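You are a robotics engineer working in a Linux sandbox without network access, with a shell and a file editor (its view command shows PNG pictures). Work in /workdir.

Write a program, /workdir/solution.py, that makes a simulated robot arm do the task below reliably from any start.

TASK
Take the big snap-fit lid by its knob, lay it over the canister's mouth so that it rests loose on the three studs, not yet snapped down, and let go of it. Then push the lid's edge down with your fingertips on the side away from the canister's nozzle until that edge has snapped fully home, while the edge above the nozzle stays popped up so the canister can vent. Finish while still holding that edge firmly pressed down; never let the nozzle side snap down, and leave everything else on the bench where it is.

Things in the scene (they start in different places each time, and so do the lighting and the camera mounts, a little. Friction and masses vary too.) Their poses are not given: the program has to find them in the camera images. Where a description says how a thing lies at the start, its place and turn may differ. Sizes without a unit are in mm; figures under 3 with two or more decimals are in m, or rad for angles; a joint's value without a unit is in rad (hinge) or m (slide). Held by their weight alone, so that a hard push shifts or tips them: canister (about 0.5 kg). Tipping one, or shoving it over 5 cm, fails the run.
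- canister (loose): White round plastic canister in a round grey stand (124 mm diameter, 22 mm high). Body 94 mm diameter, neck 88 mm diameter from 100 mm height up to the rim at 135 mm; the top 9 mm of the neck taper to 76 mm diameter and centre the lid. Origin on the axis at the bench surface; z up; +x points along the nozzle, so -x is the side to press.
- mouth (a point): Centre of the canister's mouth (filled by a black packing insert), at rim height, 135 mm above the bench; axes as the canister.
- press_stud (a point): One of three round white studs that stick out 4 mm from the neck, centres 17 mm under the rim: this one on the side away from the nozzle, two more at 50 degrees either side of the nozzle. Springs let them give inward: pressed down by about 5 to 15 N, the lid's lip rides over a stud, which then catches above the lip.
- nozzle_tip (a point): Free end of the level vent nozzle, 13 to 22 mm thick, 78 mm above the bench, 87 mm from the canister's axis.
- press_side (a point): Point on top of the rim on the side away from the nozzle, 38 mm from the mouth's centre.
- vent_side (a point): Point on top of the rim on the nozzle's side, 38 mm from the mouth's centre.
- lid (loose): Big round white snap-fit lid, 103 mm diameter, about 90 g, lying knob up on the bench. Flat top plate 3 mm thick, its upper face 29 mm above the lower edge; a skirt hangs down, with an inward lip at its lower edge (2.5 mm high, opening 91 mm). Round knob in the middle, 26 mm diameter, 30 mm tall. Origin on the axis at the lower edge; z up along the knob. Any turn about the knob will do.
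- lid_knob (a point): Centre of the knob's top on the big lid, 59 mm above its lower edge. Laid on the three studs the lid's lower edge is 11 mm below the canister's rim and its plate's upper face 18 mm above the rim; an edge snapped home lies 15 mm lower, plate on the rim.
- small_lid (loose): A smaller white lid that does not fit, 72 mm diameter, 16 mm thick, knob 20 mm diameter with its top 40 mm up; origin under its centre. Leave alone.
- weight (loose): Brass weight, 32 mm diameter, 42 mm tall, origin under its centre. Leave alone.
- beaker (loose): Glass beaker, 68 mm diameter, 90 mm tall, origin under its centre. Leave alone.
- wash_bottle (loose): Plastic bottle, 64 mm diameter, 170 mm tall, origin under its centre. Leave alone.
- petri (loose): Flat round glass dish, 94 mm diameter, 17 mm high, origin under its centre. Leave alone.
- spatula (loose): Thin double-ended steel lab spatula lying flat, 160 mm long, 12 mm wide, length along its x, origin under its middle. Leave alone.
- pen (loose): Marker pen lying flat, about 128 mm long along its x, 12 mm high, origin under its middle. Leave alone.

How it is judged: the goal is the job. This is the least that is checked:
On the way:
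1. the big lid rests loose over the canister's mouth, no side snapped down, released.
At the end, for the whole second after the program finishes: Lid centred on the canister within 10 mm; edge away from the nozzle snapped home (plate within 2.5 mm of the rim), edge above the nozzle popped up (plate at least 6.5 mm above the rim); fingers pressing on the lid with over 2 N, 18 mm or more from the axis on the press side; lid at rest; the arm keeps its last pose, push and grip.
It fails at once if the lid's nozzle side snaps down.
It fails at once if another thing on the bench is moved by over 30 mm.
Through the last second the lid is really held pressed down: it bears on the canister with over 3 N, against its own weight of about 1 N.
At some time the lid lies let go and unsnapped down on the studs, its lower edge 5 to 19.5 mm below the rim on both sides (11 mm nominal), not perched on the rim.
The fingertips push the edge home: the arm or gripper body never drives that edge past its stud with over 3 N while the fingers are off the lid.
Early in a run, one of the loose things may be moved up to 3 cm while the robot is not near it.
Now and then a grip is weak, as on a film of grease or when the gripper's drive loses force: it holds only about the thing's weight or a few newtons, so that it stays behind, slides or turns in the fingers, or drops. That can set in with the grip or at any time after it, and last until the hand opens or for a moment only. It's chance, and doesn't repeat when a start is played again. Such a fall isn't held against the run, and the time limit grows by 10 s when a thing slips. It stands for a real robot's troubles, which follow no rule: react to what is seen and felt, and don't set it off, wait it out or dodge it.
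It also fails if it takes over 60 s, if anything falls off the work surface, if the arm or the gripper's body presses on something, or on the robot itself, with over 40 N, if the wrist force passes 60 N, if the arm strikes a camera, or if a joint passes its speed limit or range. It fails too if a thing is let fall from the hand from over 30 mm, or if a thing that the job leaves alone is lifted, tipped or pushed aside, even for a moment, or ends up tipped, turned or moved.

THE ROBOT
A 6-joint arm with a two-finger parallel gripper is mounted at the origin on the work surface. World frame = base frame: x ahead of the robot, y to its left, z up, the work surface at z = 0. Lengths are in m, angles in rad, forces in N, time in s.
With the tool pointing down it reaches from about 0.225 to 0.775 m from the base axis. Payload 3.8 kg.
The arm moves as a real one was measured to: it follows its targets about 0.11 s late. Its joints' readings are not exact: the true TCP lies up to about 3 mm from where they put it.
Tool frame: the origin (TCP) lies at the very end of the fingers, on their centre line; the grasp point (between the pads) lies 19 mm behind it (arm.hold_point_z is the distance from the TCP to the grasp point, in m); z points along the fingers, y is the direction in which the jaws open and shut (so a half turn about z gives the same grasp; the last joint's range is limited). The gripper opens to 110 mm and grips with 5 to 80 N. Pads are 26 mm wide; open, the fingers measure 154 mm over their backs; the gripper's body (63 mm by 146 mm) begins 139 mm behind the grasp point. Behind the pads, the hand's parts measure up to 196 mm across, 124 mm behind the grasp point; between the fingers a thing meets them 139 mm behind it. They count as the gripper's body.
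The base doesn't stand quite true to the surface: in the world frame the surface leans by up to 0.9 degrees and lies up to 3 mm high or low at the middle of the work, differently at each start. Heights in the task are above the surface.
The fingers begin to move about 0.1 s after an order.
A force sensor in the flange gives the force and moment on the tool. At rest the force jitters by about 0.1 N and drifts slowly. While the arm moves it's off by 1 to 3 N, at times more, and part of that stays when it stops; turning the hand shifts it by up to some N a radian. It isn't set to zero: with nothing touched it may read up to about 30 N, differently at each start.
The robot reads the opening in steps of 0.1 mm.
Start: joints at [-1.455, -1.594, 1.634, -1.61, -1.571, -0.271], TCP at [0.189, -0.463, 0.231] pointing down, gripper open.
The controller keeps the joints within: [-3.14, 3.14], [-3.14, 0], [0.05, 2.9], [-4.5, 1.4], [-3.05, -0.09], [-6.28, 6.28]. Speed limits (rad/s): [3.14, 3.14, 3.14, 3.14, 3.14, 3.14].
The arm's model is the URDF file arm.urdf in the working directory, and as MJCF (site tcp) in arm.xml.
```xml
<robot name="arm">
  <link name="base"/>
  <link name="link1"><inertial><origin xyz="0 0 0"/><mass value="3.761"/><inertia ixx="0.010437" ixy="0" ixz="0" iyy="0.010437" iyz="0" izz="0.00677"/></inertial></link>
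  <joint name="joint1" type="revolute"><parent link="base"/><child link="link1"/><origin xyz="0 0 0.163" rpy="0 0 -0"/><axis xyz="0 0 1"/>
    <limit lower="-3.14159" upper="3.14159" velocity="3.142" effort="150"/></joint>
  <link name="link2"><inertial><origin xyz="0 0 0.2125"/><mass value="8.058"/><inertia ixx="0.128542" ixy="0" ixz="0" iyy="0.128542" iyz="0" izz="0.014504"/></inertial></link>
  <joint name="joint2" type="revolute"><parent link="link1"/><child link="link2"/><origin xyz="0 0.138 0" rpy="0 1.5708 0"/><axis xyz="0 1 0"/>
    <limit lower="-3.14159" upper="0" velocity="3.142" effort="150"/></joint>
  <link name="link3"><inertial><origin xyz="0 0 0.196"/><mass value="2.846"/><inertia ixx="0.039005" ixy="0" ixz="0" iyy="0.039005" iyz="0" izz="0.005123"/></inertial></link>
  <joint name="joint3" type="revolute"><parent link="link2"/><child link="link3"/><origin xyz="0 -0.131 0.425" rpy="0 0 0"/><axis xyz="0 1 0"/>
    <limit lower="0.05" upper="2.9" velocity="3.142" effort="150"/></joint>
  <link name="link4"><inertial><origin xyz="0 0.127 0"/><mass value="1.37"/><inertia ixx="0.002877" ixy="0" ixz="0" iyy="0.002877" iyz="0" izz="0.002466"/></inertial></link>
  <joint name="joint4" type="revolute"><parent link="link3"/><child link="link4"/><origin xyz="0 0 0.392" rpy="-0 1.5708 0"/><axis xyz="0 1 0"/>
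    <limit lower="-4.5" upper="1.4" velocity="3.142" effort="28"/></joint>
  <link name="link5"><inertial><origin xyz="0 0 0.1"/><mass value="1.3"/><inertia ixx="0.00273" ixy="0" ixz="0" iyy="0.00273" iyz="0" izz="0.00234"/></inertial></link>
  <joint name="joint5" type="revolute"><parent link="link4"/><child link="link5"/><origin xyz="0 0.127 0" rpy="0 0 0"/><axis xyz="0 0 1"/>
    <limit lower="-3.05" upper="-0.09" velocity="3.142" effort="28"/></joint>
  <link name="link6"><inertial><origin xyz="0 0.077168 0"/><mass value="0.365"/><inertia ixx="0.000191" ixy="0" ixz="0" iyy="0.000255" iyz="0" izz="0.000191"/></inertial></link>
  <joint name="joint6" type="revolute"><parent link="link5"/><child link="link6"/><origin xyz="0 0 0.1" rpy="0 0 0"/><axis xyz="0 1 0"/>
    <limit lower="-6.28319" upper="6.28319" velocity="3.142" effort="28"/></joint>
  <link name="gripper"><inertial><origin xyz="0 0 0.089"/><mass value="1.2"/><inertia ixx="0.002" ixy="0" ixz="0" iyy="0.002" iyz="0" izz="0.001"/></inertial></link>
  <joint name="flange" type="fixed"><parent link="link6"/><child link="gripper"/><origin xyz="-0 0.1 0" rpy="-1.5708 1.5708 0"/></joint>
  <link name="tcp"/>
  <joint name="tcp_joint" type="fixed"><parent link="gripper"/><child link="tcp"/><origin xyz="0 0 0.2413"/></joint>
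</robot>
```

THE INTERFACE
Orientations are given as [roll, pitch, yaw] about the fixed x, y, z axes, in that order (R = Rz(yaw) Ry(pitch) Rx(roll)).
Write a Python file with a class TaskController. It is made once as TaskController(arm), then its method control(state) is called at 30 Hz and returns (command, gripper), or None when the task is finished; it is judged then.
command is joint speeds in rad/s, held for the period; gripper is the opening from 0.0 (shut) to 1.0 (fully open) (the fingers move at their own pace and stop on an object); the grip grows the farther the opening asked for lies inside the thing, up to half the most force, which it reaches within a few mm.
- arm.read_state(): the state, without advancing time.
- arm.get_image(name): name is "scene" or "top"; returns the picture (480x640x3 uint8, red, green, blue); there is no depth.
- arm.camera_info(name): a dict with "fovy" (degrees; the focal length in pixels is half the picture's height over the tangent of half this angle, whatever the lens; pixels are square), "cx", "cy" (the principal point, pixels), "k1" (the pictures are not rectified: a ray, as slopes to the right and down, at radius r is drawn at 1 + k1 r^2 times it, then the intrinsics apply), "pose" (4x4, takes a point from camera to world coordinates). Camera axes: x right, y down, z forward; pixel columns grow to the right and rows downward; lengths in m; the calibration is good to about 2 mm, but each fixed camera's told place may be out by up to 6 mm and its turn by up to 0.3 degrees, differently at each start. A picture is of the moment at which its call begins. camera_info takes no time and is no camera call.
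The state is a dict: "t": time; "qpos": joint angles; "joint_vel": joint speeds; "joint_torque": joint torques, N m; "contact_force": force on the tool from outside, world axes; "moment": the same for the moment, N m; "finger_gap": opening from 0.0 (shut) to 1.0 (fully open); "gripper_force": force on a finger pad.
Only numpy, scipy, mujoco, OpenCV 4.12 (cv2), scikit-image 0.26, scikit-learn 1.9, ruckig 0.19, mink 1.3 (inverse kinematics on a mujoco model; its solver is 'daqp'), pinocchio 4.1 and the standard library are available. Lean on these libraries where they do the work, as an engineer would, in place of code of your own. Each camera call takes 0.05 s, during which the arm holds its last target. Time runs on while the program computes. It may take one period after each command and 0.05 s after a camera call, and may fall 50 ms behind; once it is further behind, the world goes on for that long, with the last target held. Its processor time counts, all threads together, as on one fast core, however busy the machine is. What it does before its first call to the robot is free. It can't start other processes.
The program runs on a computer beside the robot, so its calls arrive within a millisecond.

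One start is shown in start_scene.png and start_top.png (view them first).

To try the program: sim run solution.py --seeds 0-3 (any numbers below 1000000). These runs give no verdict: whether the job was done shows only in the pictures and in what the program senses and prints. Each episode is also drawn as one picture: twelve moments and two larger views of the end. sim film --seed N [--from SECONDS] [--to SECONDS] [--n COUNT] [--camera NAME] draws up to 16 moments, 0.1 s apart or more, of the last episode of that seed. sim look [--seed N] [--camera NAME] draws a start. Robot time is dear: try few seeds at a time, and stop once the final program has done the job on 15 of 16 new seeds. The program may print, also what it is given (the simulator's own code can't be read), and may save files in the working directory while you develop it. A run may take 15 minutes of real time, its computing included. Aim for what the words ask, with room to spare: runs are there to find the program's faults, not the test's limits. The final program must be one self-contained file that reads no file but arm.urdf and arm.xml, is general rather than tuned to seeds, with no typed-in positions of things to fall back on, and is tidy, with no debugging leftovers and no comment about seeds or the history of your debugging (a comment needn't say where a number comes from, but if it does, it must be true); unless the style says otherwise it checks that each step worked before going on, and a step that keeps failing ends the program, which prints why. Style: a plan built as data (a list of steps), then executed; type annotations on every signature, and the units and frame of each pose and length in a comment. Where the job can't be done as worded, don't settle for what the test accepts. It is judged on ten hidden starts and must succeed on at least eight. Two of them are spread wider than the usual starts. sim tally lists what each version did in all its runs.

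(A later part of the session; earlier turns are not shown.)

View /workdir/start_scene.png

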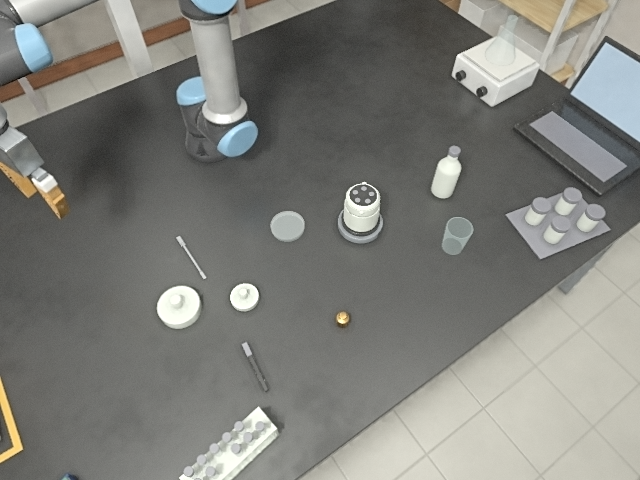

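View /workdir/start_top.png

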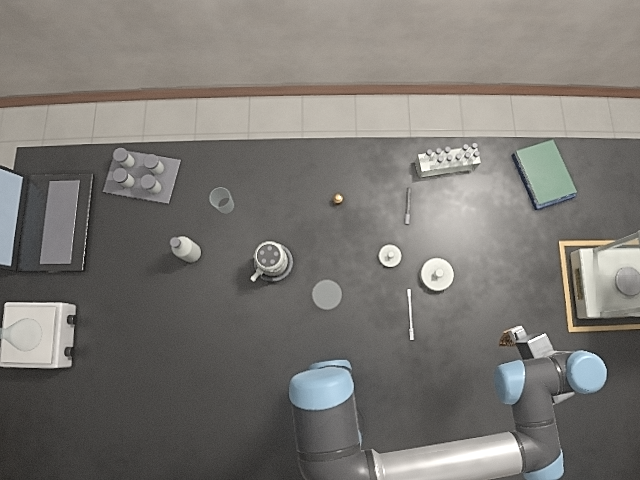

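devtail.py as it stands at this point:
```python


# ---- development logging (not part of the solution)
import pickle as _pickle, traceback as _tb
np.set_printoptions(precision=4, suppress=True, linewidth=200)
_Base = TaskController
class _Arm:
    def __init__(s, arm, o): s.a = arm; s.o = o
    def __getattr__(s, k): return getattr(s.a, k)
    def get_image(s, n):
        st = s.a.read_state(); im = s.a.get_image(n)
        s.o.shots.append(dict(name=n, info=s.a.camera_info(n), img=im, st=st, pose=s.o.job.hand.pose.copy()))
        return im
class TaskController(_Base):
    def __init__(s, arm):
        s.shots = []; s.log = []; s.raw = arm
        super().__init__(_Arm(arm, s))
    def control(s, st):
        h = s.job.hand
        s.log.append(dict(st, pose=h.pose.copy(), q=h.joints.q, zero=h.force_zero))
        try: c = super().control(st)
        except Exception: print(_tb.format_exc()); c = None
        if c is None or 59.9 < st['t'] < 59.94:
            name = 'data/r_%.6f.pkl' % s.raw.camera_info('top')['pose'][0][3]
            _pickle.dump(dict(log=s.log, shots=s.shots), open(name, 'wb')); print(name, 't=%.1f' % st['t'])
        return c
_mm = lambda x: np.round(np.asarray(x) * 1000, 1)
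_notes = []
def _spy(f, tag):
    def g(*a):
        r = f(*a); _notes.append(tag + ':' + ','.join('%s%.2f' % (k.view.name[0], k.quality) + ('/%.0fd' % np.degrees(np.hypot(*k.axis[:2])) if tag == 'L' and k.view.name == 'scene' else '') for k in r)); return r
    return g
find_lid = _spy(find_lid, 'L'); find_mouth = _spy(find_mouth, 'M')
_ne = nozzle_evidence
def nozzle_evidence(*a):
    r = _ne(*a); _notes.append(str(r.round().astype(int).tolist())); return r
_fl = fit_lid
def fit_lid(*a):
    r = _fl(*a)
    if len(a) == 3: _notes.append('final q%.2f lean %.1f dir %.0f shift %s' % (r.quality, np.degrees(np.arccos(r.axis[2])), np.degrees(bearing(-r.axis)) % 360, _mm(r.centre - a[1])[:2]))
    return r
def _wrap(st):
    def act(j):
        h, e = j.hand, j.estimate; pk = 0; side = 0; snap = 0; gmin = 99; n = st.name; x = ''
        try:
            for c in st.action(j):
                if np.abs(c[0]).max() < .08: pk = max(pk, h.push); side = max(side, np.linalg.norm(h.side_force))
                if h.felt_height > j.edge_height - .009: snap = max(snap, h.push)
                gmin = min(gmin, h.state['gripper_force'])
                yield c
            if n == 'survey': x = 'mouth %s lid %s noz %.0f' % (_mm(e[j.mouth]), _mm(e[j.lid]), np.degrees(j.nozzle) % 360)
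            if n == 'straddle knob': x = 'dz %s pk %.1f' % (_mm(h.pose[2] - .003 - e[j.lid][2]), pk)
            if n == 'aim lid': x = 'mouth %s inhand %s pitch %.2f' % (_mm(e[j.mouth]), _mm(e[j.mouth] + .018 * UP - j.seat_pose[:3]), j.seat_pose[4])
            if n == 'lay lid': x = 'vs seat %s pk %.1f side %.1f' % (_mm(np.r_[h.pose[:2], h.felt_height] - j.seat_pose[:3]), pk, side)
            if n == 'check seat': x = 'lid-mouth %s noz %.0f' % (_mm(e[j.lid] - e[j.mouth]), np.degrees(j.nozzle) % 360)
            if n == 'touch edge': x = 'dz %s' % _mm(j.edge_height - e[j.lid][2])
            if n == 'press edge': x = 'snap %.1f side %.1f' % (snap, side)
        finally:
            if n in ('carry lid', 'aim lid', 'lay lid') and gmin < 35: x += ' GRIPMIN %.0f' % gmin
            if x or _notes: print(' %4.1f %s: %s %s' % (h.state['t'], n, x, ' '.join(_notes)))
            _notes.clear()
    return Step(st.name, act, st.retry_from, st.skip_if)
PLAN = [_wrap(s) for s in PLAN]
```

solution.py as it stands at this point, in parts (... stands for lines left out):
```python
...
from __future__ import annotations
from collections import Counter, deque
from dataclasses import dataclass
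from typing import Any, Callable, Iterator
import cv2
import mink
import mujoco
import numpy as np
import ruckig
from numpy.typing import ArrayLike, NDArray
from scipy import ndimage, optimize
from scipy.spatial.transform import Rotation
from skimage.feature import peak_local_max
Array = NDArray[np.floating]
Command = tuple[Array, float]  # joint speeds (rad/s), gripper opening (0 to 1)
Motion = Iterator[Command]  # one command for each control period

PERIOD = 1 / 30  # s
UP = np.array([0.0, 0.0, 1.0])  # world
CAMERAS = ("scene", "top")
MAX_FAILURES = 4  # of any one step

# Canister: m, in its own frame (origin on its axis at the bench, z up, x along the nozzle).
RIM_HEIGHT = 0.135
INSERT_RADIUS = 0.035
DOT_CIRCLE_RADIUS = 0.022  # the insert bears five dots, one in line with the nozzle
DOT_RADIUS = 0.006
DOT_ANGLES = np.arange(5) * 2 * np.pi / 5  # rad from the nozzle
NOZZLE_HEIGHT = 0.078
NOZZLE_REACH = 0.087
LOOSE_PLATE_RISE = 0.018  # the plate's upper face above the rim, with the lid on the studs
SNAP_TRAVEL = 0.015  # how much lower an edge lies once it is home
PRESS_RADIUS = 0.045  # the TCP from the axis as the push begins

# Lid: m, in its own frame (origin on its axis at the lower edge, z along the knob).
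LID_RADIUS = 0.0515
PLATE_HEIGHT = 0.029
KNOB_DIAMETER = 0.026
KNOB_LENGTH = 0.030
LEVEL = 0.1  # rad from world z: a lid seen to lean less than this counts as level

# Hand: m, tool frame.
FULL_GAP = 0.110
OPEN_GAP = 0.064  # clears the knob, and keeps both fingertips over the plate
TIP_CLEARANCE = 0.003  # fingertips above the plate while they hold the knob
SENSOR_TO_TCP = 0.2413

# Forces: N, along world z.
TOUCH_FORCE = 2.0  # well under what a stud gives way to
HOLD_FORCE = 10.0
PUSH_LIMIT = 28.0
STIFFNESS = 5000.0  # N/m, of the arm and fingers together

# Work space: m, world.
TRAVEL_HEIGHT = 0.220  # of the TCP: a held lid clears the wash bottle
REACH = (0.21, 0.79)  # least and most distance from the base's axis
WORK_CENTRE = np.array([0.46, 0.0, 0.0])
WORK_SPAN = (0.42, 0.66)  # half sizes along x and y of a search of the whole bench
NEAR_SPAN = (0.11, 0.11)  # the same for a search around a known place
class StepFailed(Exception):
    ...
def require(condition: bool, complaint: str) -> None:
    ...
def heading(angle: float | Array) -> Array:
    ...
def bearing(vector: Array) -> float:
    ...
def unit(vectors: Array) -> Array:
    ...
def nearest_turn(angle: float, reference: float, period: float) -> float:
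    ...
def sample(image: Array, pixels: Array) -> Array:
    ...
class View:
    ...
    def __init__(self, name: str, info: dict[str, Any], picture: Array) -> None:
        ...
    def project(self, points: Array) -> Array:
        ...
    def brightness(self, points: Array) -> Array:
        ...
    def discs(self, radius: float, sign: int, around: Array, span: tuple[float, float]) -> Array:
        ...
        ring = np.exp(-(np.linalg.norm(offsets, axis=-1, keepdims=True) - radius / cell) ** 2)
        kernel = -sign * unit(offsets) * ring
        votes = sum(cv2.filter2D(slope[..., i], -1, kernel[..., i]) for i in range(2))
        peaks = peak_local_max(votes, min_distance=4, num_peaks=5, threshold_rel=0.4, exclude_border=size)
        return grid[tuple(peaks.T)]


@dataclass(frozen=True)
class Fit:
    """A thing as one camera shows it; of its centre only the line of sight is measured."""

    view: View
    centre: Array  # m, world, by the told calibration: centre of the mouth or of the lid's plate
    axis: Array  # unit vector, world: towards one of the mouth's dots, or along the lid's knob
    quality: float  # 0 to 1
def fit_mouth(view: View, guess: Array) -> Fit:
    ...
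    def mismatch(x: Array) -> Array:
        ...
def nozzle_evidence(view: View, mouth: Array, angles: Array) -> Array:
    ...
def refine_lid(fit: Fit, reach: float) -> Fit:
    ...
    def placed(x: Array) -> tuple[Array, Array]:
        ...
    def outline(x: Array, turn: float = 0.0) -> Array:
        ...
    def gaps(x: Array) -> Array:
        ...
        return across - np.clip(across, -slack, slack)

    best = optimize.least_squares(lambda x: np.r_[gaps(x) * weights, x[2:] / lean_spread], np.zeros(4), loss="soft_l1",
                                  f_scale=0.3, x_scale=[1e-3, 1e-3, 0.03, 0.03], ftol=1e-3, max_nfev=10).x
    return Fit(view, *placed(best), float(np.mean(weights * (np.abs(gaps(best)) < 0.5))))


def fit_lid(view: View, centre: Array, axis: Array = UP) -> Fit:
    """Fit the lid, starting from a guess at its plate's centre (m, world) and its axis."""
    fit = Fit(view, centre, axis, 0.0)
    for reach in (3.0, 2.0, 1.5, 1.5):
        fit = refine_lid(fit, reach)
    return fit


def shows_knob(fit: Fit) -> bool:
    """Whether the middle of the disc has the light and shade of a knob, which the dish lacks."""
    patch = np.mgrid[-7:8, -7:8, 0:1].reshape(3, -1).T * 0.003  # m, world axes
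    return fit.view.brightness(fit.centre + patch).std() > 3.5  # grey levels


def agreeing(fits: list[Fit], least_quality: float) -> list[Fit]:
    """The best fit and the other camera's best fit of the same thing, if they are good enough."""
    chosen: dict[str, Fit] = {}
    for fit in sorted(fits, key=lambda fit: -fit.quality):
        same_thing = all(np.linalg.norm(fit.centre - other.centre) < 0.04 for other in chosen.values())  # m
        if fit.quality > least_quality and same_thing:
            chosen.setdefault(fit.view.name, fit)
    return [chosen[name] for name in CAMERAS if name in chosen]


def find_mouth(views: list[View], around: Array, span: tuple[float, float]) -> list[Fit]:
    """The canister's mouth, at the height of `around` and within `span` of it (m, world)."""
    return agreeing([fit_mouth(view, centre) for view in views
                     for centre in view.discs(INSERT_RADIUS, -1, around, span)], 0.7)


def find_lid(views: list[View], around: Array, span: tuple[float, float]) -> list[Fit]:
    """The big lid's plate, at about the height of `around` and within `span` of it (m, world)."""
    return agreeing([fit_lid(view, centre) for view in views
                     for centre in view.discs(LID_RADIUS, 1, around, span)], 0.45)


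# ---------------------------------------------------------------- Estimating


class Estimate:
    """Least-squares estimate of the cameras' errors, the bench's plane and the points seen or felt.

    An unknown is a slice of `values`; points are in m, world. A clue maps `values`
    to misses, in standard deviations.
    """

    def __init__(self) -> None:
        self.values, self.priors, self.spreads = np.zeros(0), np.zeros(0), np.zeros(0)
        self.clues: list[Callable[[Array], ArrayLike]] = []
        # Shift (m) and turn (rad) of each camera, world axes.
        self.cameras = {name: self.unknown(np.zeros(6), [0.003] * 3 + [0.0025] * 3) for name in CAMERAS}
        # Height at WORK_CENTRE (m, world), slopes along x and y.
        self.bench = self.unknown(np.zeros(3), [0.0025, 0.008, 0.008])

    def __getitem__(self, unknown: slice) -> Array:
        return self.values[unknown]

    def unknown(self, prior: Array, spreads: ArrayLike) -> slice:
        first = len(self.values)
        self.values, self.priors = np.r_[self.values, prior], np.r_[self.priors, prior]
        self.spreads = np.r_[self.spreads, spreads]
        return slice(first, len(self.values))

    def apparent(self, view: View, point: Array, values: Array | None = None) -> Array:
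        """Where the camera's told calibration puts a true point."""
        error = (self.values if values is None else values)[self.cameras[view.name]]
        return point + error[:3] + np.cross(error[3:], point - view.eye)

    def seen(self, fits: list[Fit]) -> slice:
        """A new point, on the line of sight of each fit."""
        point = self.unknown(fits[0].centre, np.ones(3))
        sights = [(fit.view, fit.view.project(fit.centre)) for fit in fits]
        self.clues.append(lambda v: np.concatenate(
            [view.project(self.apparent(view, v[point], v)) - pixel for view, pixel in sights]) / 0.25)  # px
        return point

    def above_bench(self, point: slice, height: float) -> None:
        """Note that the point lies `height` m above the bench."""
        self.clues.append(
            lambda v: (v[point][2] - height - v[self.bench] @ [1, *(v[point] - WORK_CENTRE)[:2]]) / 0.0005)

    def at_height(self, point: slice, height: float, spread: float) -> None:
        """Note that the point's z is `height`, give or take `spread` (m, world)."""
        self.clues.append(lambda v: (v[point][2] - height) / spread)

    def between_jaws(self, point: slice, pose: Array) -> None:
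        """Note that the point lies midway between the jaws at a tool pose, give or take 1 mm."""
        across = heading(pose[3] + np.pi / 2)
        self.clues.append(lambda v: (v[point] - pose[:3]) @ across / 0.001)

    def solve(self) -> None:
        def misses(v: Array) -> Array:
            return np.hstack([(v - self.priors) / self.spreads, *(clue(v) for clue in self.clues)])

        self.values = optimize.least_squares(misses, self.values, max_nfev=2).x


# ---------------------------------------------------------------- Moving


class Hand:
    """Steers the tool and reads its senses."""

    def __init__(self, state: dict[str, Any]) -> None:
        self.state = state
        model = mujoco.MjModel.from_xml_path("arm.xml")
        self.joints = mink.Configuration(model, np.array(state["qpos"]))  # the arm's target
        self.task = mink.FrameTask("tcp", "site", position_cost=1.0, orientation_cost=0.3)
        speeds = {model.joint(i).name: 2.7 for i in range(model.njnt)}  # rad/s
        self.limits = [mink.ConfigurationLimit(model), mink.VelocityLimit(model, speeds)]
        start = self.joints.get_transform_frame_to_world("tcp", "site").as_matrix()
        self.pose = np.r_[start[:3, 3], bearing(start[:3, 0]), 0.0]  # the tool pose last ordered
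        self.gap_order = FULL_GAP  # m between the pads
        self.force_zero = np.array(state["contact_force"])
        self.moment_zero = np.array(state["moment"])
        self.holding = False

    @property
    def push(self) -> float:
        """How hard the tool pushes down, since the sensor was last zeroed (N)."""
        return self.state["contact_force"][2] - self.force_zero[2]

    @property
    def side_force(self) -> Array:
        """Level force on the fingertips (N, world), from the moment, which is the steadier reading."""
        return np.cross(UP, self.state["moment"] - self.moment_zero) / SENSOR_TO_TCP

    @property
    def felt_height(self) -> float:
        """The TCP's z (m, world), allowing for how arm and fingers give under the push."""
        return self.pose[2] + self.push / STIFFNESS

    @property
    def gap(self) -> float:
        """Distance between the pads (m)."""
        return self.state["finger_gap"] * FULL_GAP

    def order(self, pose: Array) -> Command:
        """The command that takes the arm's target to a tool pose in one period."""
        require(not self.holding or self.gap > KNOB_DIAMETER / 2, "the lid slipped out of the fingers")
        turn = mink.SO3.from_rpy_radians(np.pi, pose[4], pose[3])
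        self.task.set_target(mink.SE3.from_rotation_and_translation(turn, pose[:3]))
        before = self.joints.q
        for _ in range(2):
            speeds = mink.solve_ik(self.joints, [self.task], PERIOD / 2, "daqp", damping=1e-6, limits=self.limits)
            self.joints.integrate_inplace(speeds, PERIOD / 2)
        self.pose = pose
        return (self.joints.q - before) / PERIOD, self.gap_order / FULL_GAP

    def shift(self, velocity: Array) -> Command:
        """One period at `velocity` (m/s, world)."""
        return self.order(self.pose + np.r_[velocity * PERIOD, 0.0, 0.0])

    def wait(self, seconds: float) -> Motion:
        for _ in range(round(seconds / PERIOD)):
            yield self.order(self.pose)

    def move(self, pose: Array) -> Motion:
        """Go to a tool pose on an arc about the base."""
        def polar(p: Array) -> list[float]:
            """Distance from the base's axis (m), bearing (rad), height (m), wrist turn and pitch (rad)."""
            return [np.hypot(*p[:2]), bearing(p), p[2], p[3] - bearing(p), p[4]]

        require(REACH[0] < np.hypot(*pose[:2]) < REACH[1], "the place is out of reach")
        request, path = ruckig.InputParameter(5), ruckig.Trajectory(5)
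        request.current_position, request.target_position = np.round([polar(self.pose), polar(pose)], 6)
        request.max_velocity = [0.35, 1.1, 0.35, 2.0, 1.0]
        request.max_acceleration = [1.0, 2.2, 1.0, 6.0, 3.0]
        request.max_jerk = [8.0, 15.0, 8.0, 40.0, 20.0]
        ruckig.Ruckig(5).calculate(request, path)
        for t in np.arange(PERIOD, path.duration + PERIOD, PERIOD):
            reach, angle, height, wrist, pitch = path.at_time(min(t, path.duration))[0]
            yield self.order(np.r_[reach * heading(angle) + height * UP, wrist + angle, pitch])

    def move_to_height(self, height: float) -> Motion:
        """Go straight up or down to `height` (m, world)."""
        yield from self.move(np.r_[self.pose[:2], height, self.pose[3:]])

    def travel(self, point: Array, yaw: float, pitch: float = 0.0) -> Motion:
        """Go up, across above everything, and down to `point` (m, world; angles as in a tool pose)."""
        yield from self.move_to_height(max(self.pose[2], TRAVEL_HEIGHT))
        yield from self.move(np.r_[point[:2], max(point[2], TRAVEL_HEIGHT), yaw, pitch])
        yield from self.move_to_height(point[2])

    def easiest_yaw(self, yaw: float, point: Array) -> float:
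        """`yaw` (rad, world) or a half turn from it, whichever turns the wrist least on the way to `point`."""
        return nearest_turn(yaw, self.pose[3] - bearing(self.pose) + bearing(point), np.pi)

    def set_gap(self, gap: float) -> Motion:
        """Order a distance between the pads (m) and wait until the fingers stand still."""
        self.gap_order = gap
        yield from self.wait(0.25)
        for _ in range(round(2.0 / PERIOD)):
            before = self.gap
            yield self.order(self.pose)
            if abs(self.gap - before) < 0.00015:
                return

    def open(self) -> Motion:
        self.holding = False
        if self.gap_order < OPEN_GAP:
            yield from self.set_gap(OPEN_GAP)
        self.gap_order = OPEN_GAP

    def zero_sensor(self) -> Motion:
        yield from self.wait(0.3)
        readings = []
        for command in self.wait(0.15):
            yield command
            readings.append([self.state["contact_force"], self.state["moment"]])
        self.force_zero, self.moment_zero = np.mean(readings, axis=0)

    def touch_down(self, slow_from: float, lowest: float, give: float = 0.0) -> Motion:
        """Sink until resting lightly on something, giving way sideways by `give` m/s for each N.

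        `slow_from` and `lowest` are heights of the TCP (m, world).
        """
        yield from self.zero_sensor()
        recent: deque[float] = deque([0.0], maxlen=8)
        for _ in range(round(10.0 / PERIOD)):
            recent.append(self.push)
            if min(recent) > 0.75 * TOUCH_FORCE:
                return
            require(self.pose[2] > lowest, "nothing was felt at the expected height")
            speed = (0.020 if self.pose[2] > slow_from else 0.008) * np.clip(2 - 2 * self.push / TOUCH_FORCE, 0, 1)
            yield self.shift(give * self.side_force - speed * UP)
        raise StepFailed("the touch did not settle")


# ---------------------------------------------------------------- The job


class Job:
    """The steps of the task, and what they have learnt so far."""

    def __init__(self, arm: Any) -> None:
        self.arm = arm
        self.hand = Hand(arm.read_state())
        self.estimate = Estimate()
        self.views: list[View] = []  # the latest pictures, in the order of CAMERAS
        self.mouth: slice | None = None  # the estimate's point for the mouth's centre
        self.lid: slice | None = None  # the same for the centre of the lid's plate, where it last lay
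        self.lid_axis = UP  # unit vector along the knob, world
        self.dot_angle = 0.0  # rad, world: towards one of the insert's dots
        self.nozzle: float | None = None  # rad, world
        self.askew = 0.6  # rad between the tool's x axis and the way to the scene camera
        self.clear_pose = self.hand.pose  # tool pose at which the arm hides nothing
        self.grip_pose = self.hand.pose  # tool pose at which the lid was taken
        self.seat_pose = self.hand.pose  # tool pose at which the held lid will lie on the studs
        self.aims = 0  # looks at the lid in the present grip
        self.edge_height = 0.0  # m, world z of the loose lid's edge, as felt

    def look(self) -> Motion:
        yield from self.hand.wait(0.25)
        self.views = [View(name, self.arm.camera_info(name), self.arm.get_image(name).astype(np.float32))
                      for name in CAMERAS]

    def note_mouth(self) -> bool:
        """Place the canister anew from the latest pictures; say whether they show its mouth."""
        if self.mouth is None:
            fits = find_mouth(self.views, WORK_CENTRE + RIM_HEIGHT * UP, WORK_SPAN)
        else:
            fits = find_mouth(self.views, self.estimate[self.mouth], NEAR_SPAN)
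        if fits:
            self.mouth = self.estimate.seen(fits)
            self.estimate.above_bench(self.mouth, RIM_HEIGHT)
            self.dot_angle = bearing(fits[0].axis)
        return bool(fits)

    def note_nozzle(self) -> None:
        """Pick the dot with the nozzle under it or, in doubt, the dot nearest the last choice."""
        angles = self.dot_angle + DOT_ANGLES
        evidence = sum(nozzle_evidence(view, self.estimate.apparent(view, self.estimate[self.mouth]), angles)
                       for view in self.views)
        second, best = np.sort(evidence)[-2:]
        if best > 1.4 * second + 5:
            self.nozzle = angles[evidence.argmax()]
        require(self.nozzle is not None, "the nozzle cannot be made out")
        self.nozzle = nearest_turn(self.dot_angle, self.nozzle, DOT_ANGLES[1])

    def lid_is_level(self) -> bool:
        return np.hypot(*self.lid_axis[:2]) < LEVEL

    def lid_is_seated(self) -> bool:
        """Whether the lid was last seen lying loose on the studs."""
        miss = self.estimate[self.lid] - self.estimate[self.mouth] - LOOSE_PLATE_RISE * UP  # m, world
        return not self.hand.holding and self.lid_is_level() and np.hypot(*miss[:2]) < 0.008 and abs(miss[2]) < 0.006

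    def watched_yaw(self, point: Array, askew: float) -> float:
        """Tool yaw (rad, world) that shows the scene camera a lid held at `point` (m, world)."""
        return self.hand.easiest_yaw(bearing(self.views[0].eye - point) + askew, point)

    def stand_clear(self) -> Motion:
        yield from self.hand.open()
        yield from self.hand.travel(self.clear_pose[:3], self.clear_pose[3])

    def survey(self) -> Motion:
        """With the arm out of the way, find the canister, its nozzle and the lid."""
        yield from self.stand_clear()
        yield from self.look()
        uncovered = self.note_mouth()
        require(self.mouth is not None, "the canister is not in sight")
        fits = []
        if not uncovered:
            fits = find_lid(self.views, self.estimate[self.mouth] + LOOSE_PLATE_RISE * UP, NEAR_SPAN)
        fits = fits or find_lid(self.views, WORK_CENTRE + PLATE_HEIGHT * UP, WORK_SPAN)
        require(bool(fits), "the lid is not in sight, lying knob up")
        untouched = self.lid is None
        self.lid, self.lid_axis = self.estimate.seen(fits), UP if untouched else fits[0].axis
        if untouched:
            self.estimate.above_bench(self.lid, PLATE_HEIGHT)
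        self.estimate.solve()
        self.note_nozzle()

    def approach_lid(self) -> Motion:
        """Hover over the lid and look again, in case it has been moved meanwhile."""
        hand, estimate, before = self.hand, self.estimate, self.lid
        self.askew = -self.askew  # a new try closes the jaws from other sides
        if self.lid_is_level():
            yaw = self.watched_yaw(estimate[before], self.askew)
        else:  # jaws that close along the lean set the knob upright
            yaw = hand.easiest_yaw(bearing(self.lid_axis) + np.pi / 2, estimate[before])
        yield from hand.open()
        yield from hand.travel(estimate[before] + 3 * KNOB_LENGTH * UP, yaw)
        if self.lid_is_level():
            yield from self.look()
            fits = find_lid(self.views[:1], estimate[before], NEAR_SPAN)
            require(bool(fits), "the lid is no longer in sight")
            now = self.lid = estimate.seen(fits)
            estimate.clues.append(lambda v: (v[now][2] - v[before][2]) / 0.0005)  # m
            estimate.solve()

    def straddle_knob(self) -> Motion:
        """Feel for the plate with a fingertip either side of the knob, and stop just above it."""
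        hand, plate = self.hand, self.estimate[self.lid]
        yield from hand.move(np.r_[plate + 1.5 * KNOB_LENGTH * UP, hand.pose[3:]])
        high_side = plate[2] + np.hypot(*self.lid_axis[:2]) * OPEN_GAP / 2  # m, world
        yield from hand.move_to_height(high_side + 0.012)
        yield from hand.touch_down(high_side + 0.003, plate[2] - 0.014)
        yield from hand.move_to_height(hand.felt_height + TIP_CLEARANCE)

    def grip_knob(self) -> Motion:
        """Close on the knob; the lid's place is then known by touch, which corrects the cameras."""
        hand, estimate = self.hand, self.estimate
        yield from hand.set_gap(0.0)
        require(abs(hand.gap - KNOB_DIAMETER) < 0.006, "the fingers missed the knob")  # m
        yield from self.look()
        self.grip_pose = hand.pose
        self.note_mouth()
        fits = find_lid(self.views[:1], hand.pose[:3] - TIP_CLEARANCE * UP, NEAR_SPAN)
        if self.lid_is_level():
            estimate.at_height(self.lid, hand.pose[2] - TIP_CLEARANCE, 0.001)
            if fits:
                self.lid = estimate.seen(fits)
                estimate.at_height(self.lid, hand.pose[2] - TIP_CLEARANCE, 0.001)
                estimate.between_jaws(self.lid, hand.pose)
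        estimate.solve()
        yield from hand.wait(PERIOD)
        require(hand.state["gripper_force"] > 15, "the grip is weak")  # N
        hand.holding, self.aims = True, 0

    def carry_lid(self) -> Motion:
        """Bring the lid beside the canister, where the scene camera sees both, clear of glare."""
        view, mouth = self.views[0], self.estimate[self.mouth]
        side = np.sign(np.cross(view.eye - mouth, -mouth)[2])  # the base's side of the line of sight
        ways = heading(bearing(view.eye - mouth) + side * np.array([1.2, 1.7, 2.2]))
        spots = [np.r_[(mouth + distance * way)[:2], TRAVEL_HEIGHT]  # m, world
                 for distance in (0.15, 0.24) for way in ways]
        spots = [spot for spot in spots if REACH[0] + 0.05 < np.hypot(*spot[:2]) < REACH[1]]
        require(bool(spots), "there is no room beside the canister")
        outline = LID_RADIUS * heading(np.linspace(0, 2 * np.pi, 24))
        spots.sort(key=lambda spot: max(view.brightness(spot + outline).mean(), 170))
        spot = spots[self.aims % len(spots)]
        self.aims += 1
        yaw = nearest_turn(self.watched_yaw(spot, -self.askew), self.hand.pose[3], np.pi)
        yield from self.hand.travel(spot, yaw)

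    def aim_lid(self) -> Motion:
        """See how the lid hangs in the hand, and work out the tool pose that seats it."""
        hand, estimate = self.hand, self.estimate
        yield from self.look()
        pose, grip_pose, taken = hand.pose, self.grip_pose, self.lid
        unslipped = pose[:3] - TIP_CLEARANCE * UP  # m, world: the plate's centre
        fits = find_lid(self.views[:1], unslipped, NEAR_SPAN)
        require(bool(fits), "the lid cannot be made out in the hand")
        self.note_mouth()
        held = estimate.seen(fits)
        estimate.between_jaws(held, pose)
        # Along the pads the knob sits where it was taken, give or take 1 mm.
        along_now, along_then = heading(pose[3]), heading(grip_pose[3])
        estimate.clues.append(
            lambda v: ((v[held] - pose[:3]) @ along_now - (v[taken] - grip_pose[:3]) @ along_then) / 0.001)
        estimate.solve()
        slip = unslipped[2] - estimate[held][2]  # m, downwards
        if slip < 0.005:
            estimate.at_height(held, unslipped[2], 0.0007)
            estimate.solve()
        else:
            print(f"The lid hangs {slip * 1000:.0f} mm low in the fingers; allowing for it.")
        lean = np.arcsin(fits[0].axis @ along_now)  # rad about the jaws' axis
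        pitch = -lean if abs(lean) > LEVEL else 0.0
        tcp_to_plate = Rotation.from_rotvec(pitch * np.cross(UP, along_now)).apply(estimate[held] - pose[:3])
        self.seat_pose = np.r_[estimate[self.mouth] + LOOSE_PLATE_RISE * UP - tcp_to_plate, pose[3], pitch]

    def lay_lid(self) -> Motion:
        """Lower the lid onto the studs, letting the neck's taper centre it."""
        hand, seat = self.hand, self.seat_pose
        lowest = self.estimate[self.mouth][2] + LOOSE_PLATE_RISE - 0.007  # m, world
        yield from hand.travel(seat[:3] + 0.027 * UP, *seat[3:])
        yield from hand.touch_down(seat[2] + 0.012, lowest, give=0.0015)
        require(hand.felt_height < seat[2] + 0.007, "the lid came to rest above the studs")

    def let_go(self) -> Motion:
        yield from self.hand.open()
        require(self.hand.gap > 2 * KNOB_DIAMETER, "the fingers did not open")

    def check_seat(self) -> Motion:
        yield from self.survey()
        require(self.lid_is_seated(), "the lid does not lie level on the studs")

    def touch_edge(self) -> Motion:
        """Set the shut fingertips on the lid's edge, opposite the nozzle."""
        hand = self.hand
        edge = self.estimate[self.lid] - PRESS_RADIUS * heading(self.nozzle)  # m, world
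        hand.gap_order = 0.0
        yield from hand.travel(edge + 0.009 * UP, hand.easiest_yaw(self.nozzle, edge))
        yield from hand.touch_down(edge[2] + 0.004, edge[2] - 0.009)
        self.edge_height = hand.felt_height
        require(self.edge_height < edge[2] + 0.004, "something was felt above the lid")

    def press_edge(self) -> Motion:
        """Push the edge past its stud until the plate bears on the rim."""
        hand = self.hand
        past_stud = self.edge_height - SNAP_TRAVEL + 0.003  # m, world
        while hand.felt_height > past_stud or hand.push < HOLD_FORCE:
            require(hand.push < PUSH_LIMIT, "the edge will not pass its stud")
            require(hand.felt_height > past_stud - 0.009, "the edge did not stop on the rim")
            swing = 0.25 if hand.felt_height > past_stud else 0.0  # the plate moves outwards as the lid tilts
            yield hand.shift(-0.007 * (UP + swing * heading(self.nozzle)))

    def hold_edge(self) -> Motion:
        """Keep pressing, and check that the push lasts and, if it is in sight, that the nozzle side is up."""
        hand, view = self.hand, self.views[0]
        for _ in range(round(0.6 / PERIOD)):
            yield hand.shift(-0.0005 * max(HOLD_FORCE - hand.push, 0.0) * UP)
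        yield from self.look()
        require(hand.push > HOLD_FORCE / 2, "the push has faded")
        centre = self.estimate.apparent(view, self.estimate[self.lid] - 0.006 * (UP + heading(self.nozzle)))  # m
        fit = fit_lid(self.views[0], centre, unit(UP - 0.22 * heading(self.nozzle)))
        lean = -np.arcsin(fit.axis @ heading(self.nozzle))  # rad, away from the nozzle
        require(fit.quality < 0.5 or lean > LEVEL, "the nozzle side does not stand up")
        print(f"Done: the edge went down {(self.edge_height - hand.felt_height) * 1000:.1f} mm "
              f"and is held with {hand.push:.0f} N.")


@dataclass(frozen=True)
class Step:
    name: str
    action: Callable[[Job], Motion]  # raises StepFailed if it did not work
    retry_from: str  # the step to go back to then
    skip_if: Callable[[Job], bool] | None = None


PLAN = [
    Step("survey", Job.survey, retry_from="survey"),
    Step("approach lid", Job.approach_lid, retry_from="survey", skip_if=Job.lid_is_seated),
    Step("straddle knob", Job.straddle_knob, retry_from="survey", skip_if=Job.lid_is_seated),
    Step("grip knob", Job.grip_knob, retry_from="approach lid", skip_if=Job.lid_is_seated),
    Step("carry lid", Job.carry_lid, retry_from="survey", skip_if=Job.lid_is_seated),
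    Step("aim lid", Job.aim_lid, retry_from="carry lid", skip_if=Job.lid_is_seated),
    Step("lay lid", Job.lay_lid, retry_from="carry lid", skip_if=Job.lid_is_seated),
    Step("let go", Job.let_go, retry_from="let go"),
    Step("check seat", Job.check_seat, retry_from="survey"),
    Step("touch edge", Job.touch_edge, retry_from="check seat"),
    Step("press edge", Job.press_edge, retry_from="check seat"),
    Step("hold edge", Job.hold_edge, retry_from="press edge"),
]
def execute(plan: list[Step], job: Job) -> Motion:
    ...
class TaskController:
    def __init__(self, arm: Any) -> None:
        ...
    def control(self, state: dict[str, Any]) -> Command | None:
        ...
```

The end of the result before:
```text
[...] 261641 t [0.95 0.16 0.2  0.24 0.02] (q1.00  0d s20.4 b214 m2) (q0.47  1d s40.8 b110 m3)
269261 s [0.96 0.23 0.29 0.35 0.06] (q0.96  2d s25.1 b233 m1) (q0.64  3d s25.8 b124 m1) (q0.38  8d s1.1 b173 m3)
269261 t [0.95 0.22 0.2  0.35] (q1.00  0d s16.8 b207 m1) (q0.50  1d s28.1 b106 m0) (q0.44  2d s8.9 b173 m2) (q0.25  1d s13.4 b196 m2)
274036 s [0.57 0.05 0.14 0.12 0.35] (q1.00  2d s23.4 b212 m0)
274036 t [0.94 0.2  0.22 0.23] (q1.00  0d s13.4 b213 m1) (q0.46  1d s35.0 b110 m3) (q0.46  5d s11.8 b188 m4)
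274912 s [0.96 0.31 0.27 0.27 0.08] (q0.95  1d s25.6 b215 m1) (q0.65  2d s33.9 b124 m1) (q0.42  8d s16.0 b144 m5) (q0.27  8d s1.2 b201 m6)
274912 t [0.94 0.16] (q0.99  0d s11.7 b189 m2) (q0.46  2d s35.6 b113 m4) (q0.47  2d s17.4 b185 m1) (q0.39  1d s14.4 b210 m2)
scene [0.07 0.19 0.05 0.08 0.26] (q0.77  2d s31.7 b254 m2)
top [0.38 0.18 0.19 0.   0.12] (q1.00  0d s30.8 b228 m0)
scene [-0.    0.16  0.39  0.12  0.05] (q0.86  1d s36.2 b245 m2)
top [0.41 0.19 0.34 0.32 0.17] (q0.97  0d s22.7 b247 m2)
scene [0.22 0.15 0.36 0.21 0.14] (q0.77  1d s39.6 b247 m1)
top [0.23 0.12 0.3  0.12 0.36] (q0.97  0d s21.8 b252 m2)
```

```bash
cd /workdir; cat > ed.py <<'E'
s=open('solution.py').read()
def between(a,b,new):
    global s
    i=s.index(a); j=s.index(b,i); s=s[:i]+new+s[j:]
def rep(a,b):
    global s
    assert s.count(a)==1,a; s=s.replace(a,b)
between('def fit_lid(','# ---------------------------------------------------------------- Estimating','''def fit_lid(view: View, centre: Array, axis: Array = UP) -> Fit:
    """Fit the lid, starting from a guess at its plate's centre (m, world) and its axis."""
    fit = Fit(view, centre, axis, 0.0)
    for reach in (3.0, 2.0, 1.5, 1.5):
        fit = refine_lid(fit, reach)
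    return fit


def agreeing(fits: list[Fit], least_quality: float) -> list[Fit]:
    """The best fit, if it is good enough, and the other camera's fit of the same thing, if it has one."""
    chosen: dict[str, Fit] = {}
    for fit in sorted(fits, key=lambda fit: -fit.quality):
        same_thing = all(np.linalg.norm(fit.centre - other.centre) < 0.04 for other in chosen.values())  # m
        if same_thing and fit.quality > (PARTLY_SEEN if chosen else least_quality):
            chosen.setdefault(fit.view.name, fit)
    return [chosen[name] for name in CAMERAS if name in chosen]


def find_mouth(views: list[View], around: Array, span: tuple[float, float]) -> list[Fit]:
    """The canister's mouth, at the height of `around` and within `span` of it (m, world)."""
    return agreeing([fit_mouth(view, centre) for view in views
                     for centre in view.discs(INSERT_RADIUS, -1, around, span)], CLEARLY_SEEN)


def find_lid(views: list[View], around: Array, span: tuple[float, float], least_quality: float) -> list[Fit]:
    """The big lid's plate, at about the height of `around` and within `span` of it (m, world)."""
    leaning_axes = unit(UP + 0.3 * heading(np.arange(6) * np.pi / 3))
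    fits = []
    for view in views:
        centres = view.discs(LID_RADIUS, 1, around, span)
        upright = [fit_lid(view, centre) for centre in centres]
        fits += upright
        if not any(fit.quality > CLEARLY_SEEN and lean(fit.axis) < LEVEL for fit in upright):
            fits += [fit_lid(view, centre, axis) for centre in centres[:2] for axis in leaning_axes]
    return agreeing(fits, least_quality)


''')
rep('''def unit(''','''def lean(axis: Array) -> float:
    """Angle (rad) of a unit world vector from z."""
    return float(np.arccos(axis[2]))


def unit(''')
rep('''MAX_FAILURES = 4  # of any one step
''','''MAX_FAILURES = 4  # of any one step
CLEARLY_SEEN = 0.75  # fit quality that tells a thing from everything else on the bench
PARTLY_SEEN = 0.45  # fit quality that will do where the thing is expected
''')
rep('PRESS_RADIUS = 0.045','PRESS_RADIUS = 0.041')
rep('STIFFNESS = 5000.0','FIRM_GRIP = 15.0\nSTIFFNESS = 5000.0')
rep('# Forces: N, along world z.','# Forces: N.')
rep('return np.hypot(*self.lid_axis[:2]) < LEVEL','return lean(self.lid_axis) < LEVEL')
rep('np.hypot(*self.lid_axis[:2]) * OPEN_GAP','np.tan(lean(self.lid_axis)) * OPEN_GAP')
between('        uncovered = self.note_mouth()','        self.lid, self.lid_axis =','''        untouched, fits = self.lid is None, []
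        if not untouched:
            fits = find_lid(self.views, self.estimate[self.mouth] + LOOSE_PLATE_RISE * UP, NEAR_SPAN, CLEARLY_SEEN)
        if not fits:
            self.note_mouth()
            fits = find_lid(self.views, WORK_CENTRE + PLATE_HEIGHT * UP, WORK_SPAN, CLEARLY_SEEN)
        require(self.mouth is not None, "the canister is not in sight")
        require(bool(fits), "the lid is not in sight, lying knob up")
''')
rep('''    def note_mouth(self) -> bool:
        """Place the canister anew from the latest pictures; say whether they show its mouth."""''','''    def note_mouth(self) -> None:
        """Place the canister anew, if the latest pictures show its mouth."""''')
rep('        return bool(fits)\n','')
between('            fits = find_lid(self.views[:1], estimate[before]','    def straddle_knob','''            if fits := find_lid(self.views[:1], estimate[before], NEAR_SPAN, PARTLY_SEEN):
                now = self.lid = estimate.seen(fits)
                estimate.clues.append(lambda v: (v[now][2] - v[before][2]) / 0.0005)  # m
                estimate.solve()

''')
rep('TIP_CLEARANCE * UP, NEAR_SPAN)','TIP_CLEARANCE * UP, NEAR_SPAN, PARTLY_SEEN)')
rep('unslipped, NEAR_SPAN)','unslipped, NEAR_SPAN, PARTLY_SEEN)')
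rep('> 15, "the grip is weak")  # N','> FIRM_GRIP, "the grip is weak")')
between('    def touch_edge(','@dataclass(frozen=True)\nclass Step','''    def reach_edge(self) -> Motion:
        """Bring the shut fingertips over the lid's edge, opposite the nozzle."""
        hand = self.hand
        edge = self.estimate[self.lid] - PRESS_RADIUS * heading(self.nozzle)  # m, world
        hand.gap_order = 0.0
        yield from hand.travel(edge + 0.006 * UP, hand.easiest_yaw(self.nozzle, edge))
        yield from hand.zero_sensor()
        require(hand.gap < 0.005, "the fingers did not shut")  # m

    def press_edge(self) -> Motion:
        """Push the edge past its stud until the plate bears on the rim."""
        hand = self.hand
        while self.edge_depth() < PAST_STUD or hand.push < HOLD_FORCE:
            require(hand.push < PUSH_LIMIT, "the edge will not pass its stud")
            require(self.edge_depth() < SNAP_TRAVEL + 0.007, "the edge did not stop on the rim")
            swing = 0.25 if 0 < self.edge_depth() < PAST_STUD else 0.0  # the plate moves outwards as the lid tilts
            yield hand.shift(-0.007 * (UP + swing * heading(self.nozzle)))

    def hold_edge(self) -> Motion:
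        """Keep pressing until all is at rest, and check that the push lasts."""
        hand = self.hand
        for _ in range(round(1.0 / PERIOD)):
            yield hand.shift(-0.0005 * max(HOLD_FORCE - hand.push, 0.0) * UP)
        require(hand.push > 0.7 * HOLD_FORCE, "the push has faded")
        print(f"Done: the edge is {self.edge_depth() * 1000:.0f} mm down and held with {hand.push:.0f} N.")


''')
rep('''        self.edge_height = 0.0  # m, world z of the loose lid's edge, as felt\n''','')
rep('''    def watched_yaw(''','''    def edge_depth(self) -> float:
        """How far the fingertips are below the loose lid's plate (m, along world z)."""
        return self.estimate[self.mouth][2] + LOOSE_PLATE_RISE - self.hand.felt_height

    def watched_yaw(''')
rep('PRESS_RADIUS = 0.041','PAST_STUD = 0.009  # an edge pushed this far down has its lip below the stud\nPRESS_RADIUS = 0.041')
rep('Step("touch edge", Job.touch_edge','Step("reach edge", Job.reach_edge')
open('solution.py','w').write(s)
s=open('devtail.py').read()
between('_fl = fit_lid','def _wrap','')
rep("if h.felt_height > j.edge_height - .009:","if n == 'press edge' and j.edge_depth() < .009:")
rep("            if n == 'touch edge': x = 'dz %s' % _mm(j.edge_height - e[j.lid][2])\n","            if n == 'hold edge': j.arm.get_image('scene')\n")
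rep("('carry lid',","('lift lid', 'carry lid',")
open('devtail.py','w').write(s)
E
python3 ed.py; head -7 ed.py > edlib.py; cat solution.py devtail.py > dev.py; time sim run dev.py --seeds 3-8
```

```text
seed 3: ran (27.5 s, 0.92 s of it while the program computed)
  peaks (forces smoothed over 0.04 s; joint_speed as a share of its limit): {'wrist_N': 14.13, 'joint_speed': 0.36}
  printed:
      0.3 survey: mouth [531.2 207.3 135.1] lid [ 471.9 -275.6   28.3] noz 30 M:s0.95,t0.95 L:s0.98/0d,t1.00 [60, 16, 9, 0, 3] [60, 0, 1, 4, 0]
      3.0 approach lid:  L:s0.92/0d
      6.7 straddle knob: dz -4.0 pk 6.5 
      7.6 grip knob:  M:s0.95,t0.95 L:s0.73/1d
     10.1 aim lid: mouth [530.3 207.7 132.6] inhand [-2.5  0.  -2.8] pitch 0.00 L:s0.76/2d M:s0.95,t0.95
     14.9 lay lid: vs seat [ 0.2 -0.3 -0.1] pk 4.3 side 1.7 
     18.4 check seat: lid-mouth [ 0.6 -0.2 18.3] noz 30 L:s0.76/1d,t0.98 [60, 2, 3, 0, 3] [39, 0, 1, 4, 0]
     25.1 press edge: snap 4.8 side 3.3 
    Done: the edge is 15 mm down and held with 14 N.
    data/r_0.224241.pkl t=26.1
seed 4: ran (26.02 s, 0.43 s of it while the program computed)
  peaks (forces smoothed over 0.04 s; joint_speed as a share of its limit): {'wrist_N': 13.64, 'joint_speed': 0.36}
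  printed:
      0.3 survey: mouth [560.7 138.6 136.3] lid [ 595.8 -263.1   28.7] noz 212 M:s0.95,t0.93 L:s1.00/2d,t0.99 [2, 1, 28, 60, 1] [0, 0, 0, 60, 1]
      3.0 approach lid:  L:s0.95/2d
      5.8 straddle knob: dz 3.5 pk 8.2 
      6.5 grip knob:  M:s0.94,t0.93 L:s0.81/3d
      8.8 aim lid: mouth [563.5 137.1 137.6] inhand [ 2.3  0.8 -2.8] pitch 0.00 L:s0.78/2d M:s0.95,t0.93
     13.6 lay lid: vs seat [ 0.1  0.1 -1.1] pk 4.5 side 1.5 
     16.9 check seat: lid-mouth [ 0.4  0.  18.5] noz 212 L:s0.84/1d,t0.99 [2, 2, 3, 60, 1] [0, 0, 1, 60, 2]
     23.7 press edge: snap 4.5 side 3.1 
    Done: the edge is 16 mm down and held with 14 N.
    data/r_0.236159.pkl t=24.7
seed 5: ran (27.19 s, 0.94 s of it while the program computed)
  peaks (forces smoothed over 0.04 s; joint_speed as a share of its limit): {'wrist_N': 14.78, 'joint_speed': 0.35}
  printed:
      0.3 survey: mouth [496.8 166.6 136.6] lid [ 503.9 -161.3   27.7] noz 284 M:s0.96,t0.95 L:s0.96/1d,t1.00 [9, 0, 34, 1, 60] [0, 0, 0, 2, 60]
      3.4 approach lid:  L:s0.99/1d
      6.9 straddle knob: dz -2.4 pk 7.2 
      7.7 grip knob:  M:s0.96,t0.95 L:s0.76/4d
     10.0 aim lid: mouth [496.4 166.9 135.3] inhand [-0.9 -0.1 -3. ] pitch 0.00 L:s0.75/2d M:s0.96,t0.95
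     14.8 lay lid: vs seat [ 0.7 -0.3 -0.5] pk 4.6 side 1.2 
     18.1 check seat: lid-mouth [ 0.8  0.1 18.1] noz 284 L:s0.82/1d,t0.99 [11, 1, 15, 0, 60] [0, 0, 0, 3, 60]
     24.8 press edge: snap 3.2 side 2.9 
    Done: the edge is 15 mm down and held with 14 N.
    data/r_0.232312.pkl t=25.8
seed 6: ran (26.19 s, 0.64 s of it while the program computed)
  peaks (forces smoothed over 0.04 s; joint_speed as a share of its limit): {'wrist_N': 13.84, 'joint_speed': 0.51}
  printed:
      0.3 survey: mouth [622.  226.9 134.3] lid [524.3 -41.4  29.1] noz 315 M:s0.96,t0.94 L:s0.90/1d,t0.99 [0, 12, 0, 0, 60] [0, 0, 1, 2, 60]
      3.4 approach lid:  L:s0.90/1d
      6.2 straddle knob: dz 2.3 pk 8.1 
      7.0 grip knob:  M:s0.96,t0.94 L:s0.75/3d
      9.2 aim lid: mouth [621.7 225.7 135.8] inhand [-0.2  0.3 -2.8] pitch 0.00 L:s0.77/1d M:s0.96,t0.70
     13.8 lay lid: vs seat [ 0.8 -0.6  0.5] pk 3.8 side 1.7 
     17.2 check seat: lid-mouth [-0.1  0.7 17.7] noz 315 L:s0.86/0d,t1.00 [0, 0, 0, 0, 60] [5, 0, 1, 2, 60]
     23.8 press edge: snap 3.0 side 2.9 
    Done: the edge is 15 mm down and held with 13 N.
    data/r_0.274912.pkl t=24.8
seed 7: ran (26.15 s, 0.93 s of it while the program computed)
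  peaks (forces smoothed over 0.04 s; joint_speed as a share of its limit): {'wrist_N': 13.71, 'joint_speed': 0.36}
  printed:
      0.3 survey: mouth [598.6 126.9 136. ] lid [ 547.7 -248.3   29.7] noz 262 M:s0.96,t0.97 L:s1.00/1d,t1.00 [12, 1, 10, 0, 60] [0, 0, 1, 3, 60]
      3.2 approach lid:  L:s0.91/1d
      6.6 straddle knob: dz -2.7 pk 5.8 
      7.5 grip knob:  M:s0.96,t0.97 L:s0.74/4d
      9.8 aim lid: mouth [620.9 133.  134.5] inhand [ 0.8  0.2 -3. ] pitch 0.00 L:s0.73/2d M:s0.96,t0.97
     14.3 lay lid: vs seat [ 1.1 -1.1  2.6] pk 3.5 side 2.4 
     17.6 check seat: lid-mouth [ 0.   0.2 18.2] noz 262 L:s0.83/2d,t1.00 [5, 1, 0, 0, 60] [0, 0, 0, 5, 60]
     23.8 press edge: snap 4.4 side 3.8 
    Done: the edge is 12 mm down and held with 12 N.
    data/r_0.208421.pkl t=24.8
seed 8: ran (27.27 s, 1.06 s of it while the program computed)
  peaks (forces smoothed over 0.04 s; joint_speed as a share of its limit): {'wrist_N': 14.48, 'joint_speed': 0.54}
  printed:
      0.3 survey: mouth [487.3 236.5 132.7] lid [611.5 -32.1  28.5] noz 103 M:s0.94,t0.95 L:s0.98/0d,t1.00 [0, 43, 17, 0, 2] [0, 60, 1, 4, 1]
      3.6 approach lid:  L:s0.92/0d
      6.8 straddle knob: dz -0.4 pk 7.0 
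      7.6 grip knob:  M:s0.93,t0.95 L:s0.75/4d
      9.9 aim lid: mouth [484. 237. 133.] inhand [-2.4 -0.4 -3. ] pitch 0.00 L:s0.77/2d M:s0.93,t0.94
     14.7 lay lid: vs seat [-0.4  0.2  0.5] pk 4.9 side 1.9 
     18.1 check seat: lid-mouth [ 0.5  0.  18.3] noz 103 L:s0.75/0d,t0.97 [0, 20, 2, 0, 2] [8, 60, 0, 4, 1]
     24.9 press edge: snap 5.1 side 3.1 
    Done: the edge is 14 mm down and held with 14 N.
    data/r_0.261641.pkl t=25.9
seed 3 drawn, picture: /workdir/pics/film_25_3.png
seed 4 drawn, picture: /workdir/pics/film_25_4.png
seed 5 drawn, picture: /workdir/pics/film_25_5.png
seed 6 drawn, picture: /workdir/pics/film_25_6.png
seed 7 drawn, picture: /workdir/pics/film_25_7.png
seed 8 drawn, picture: /workdir/pics/film_25_8.png
6 run

real	1m25.198s
user	0m0.033s
sys	0m0.013s
```

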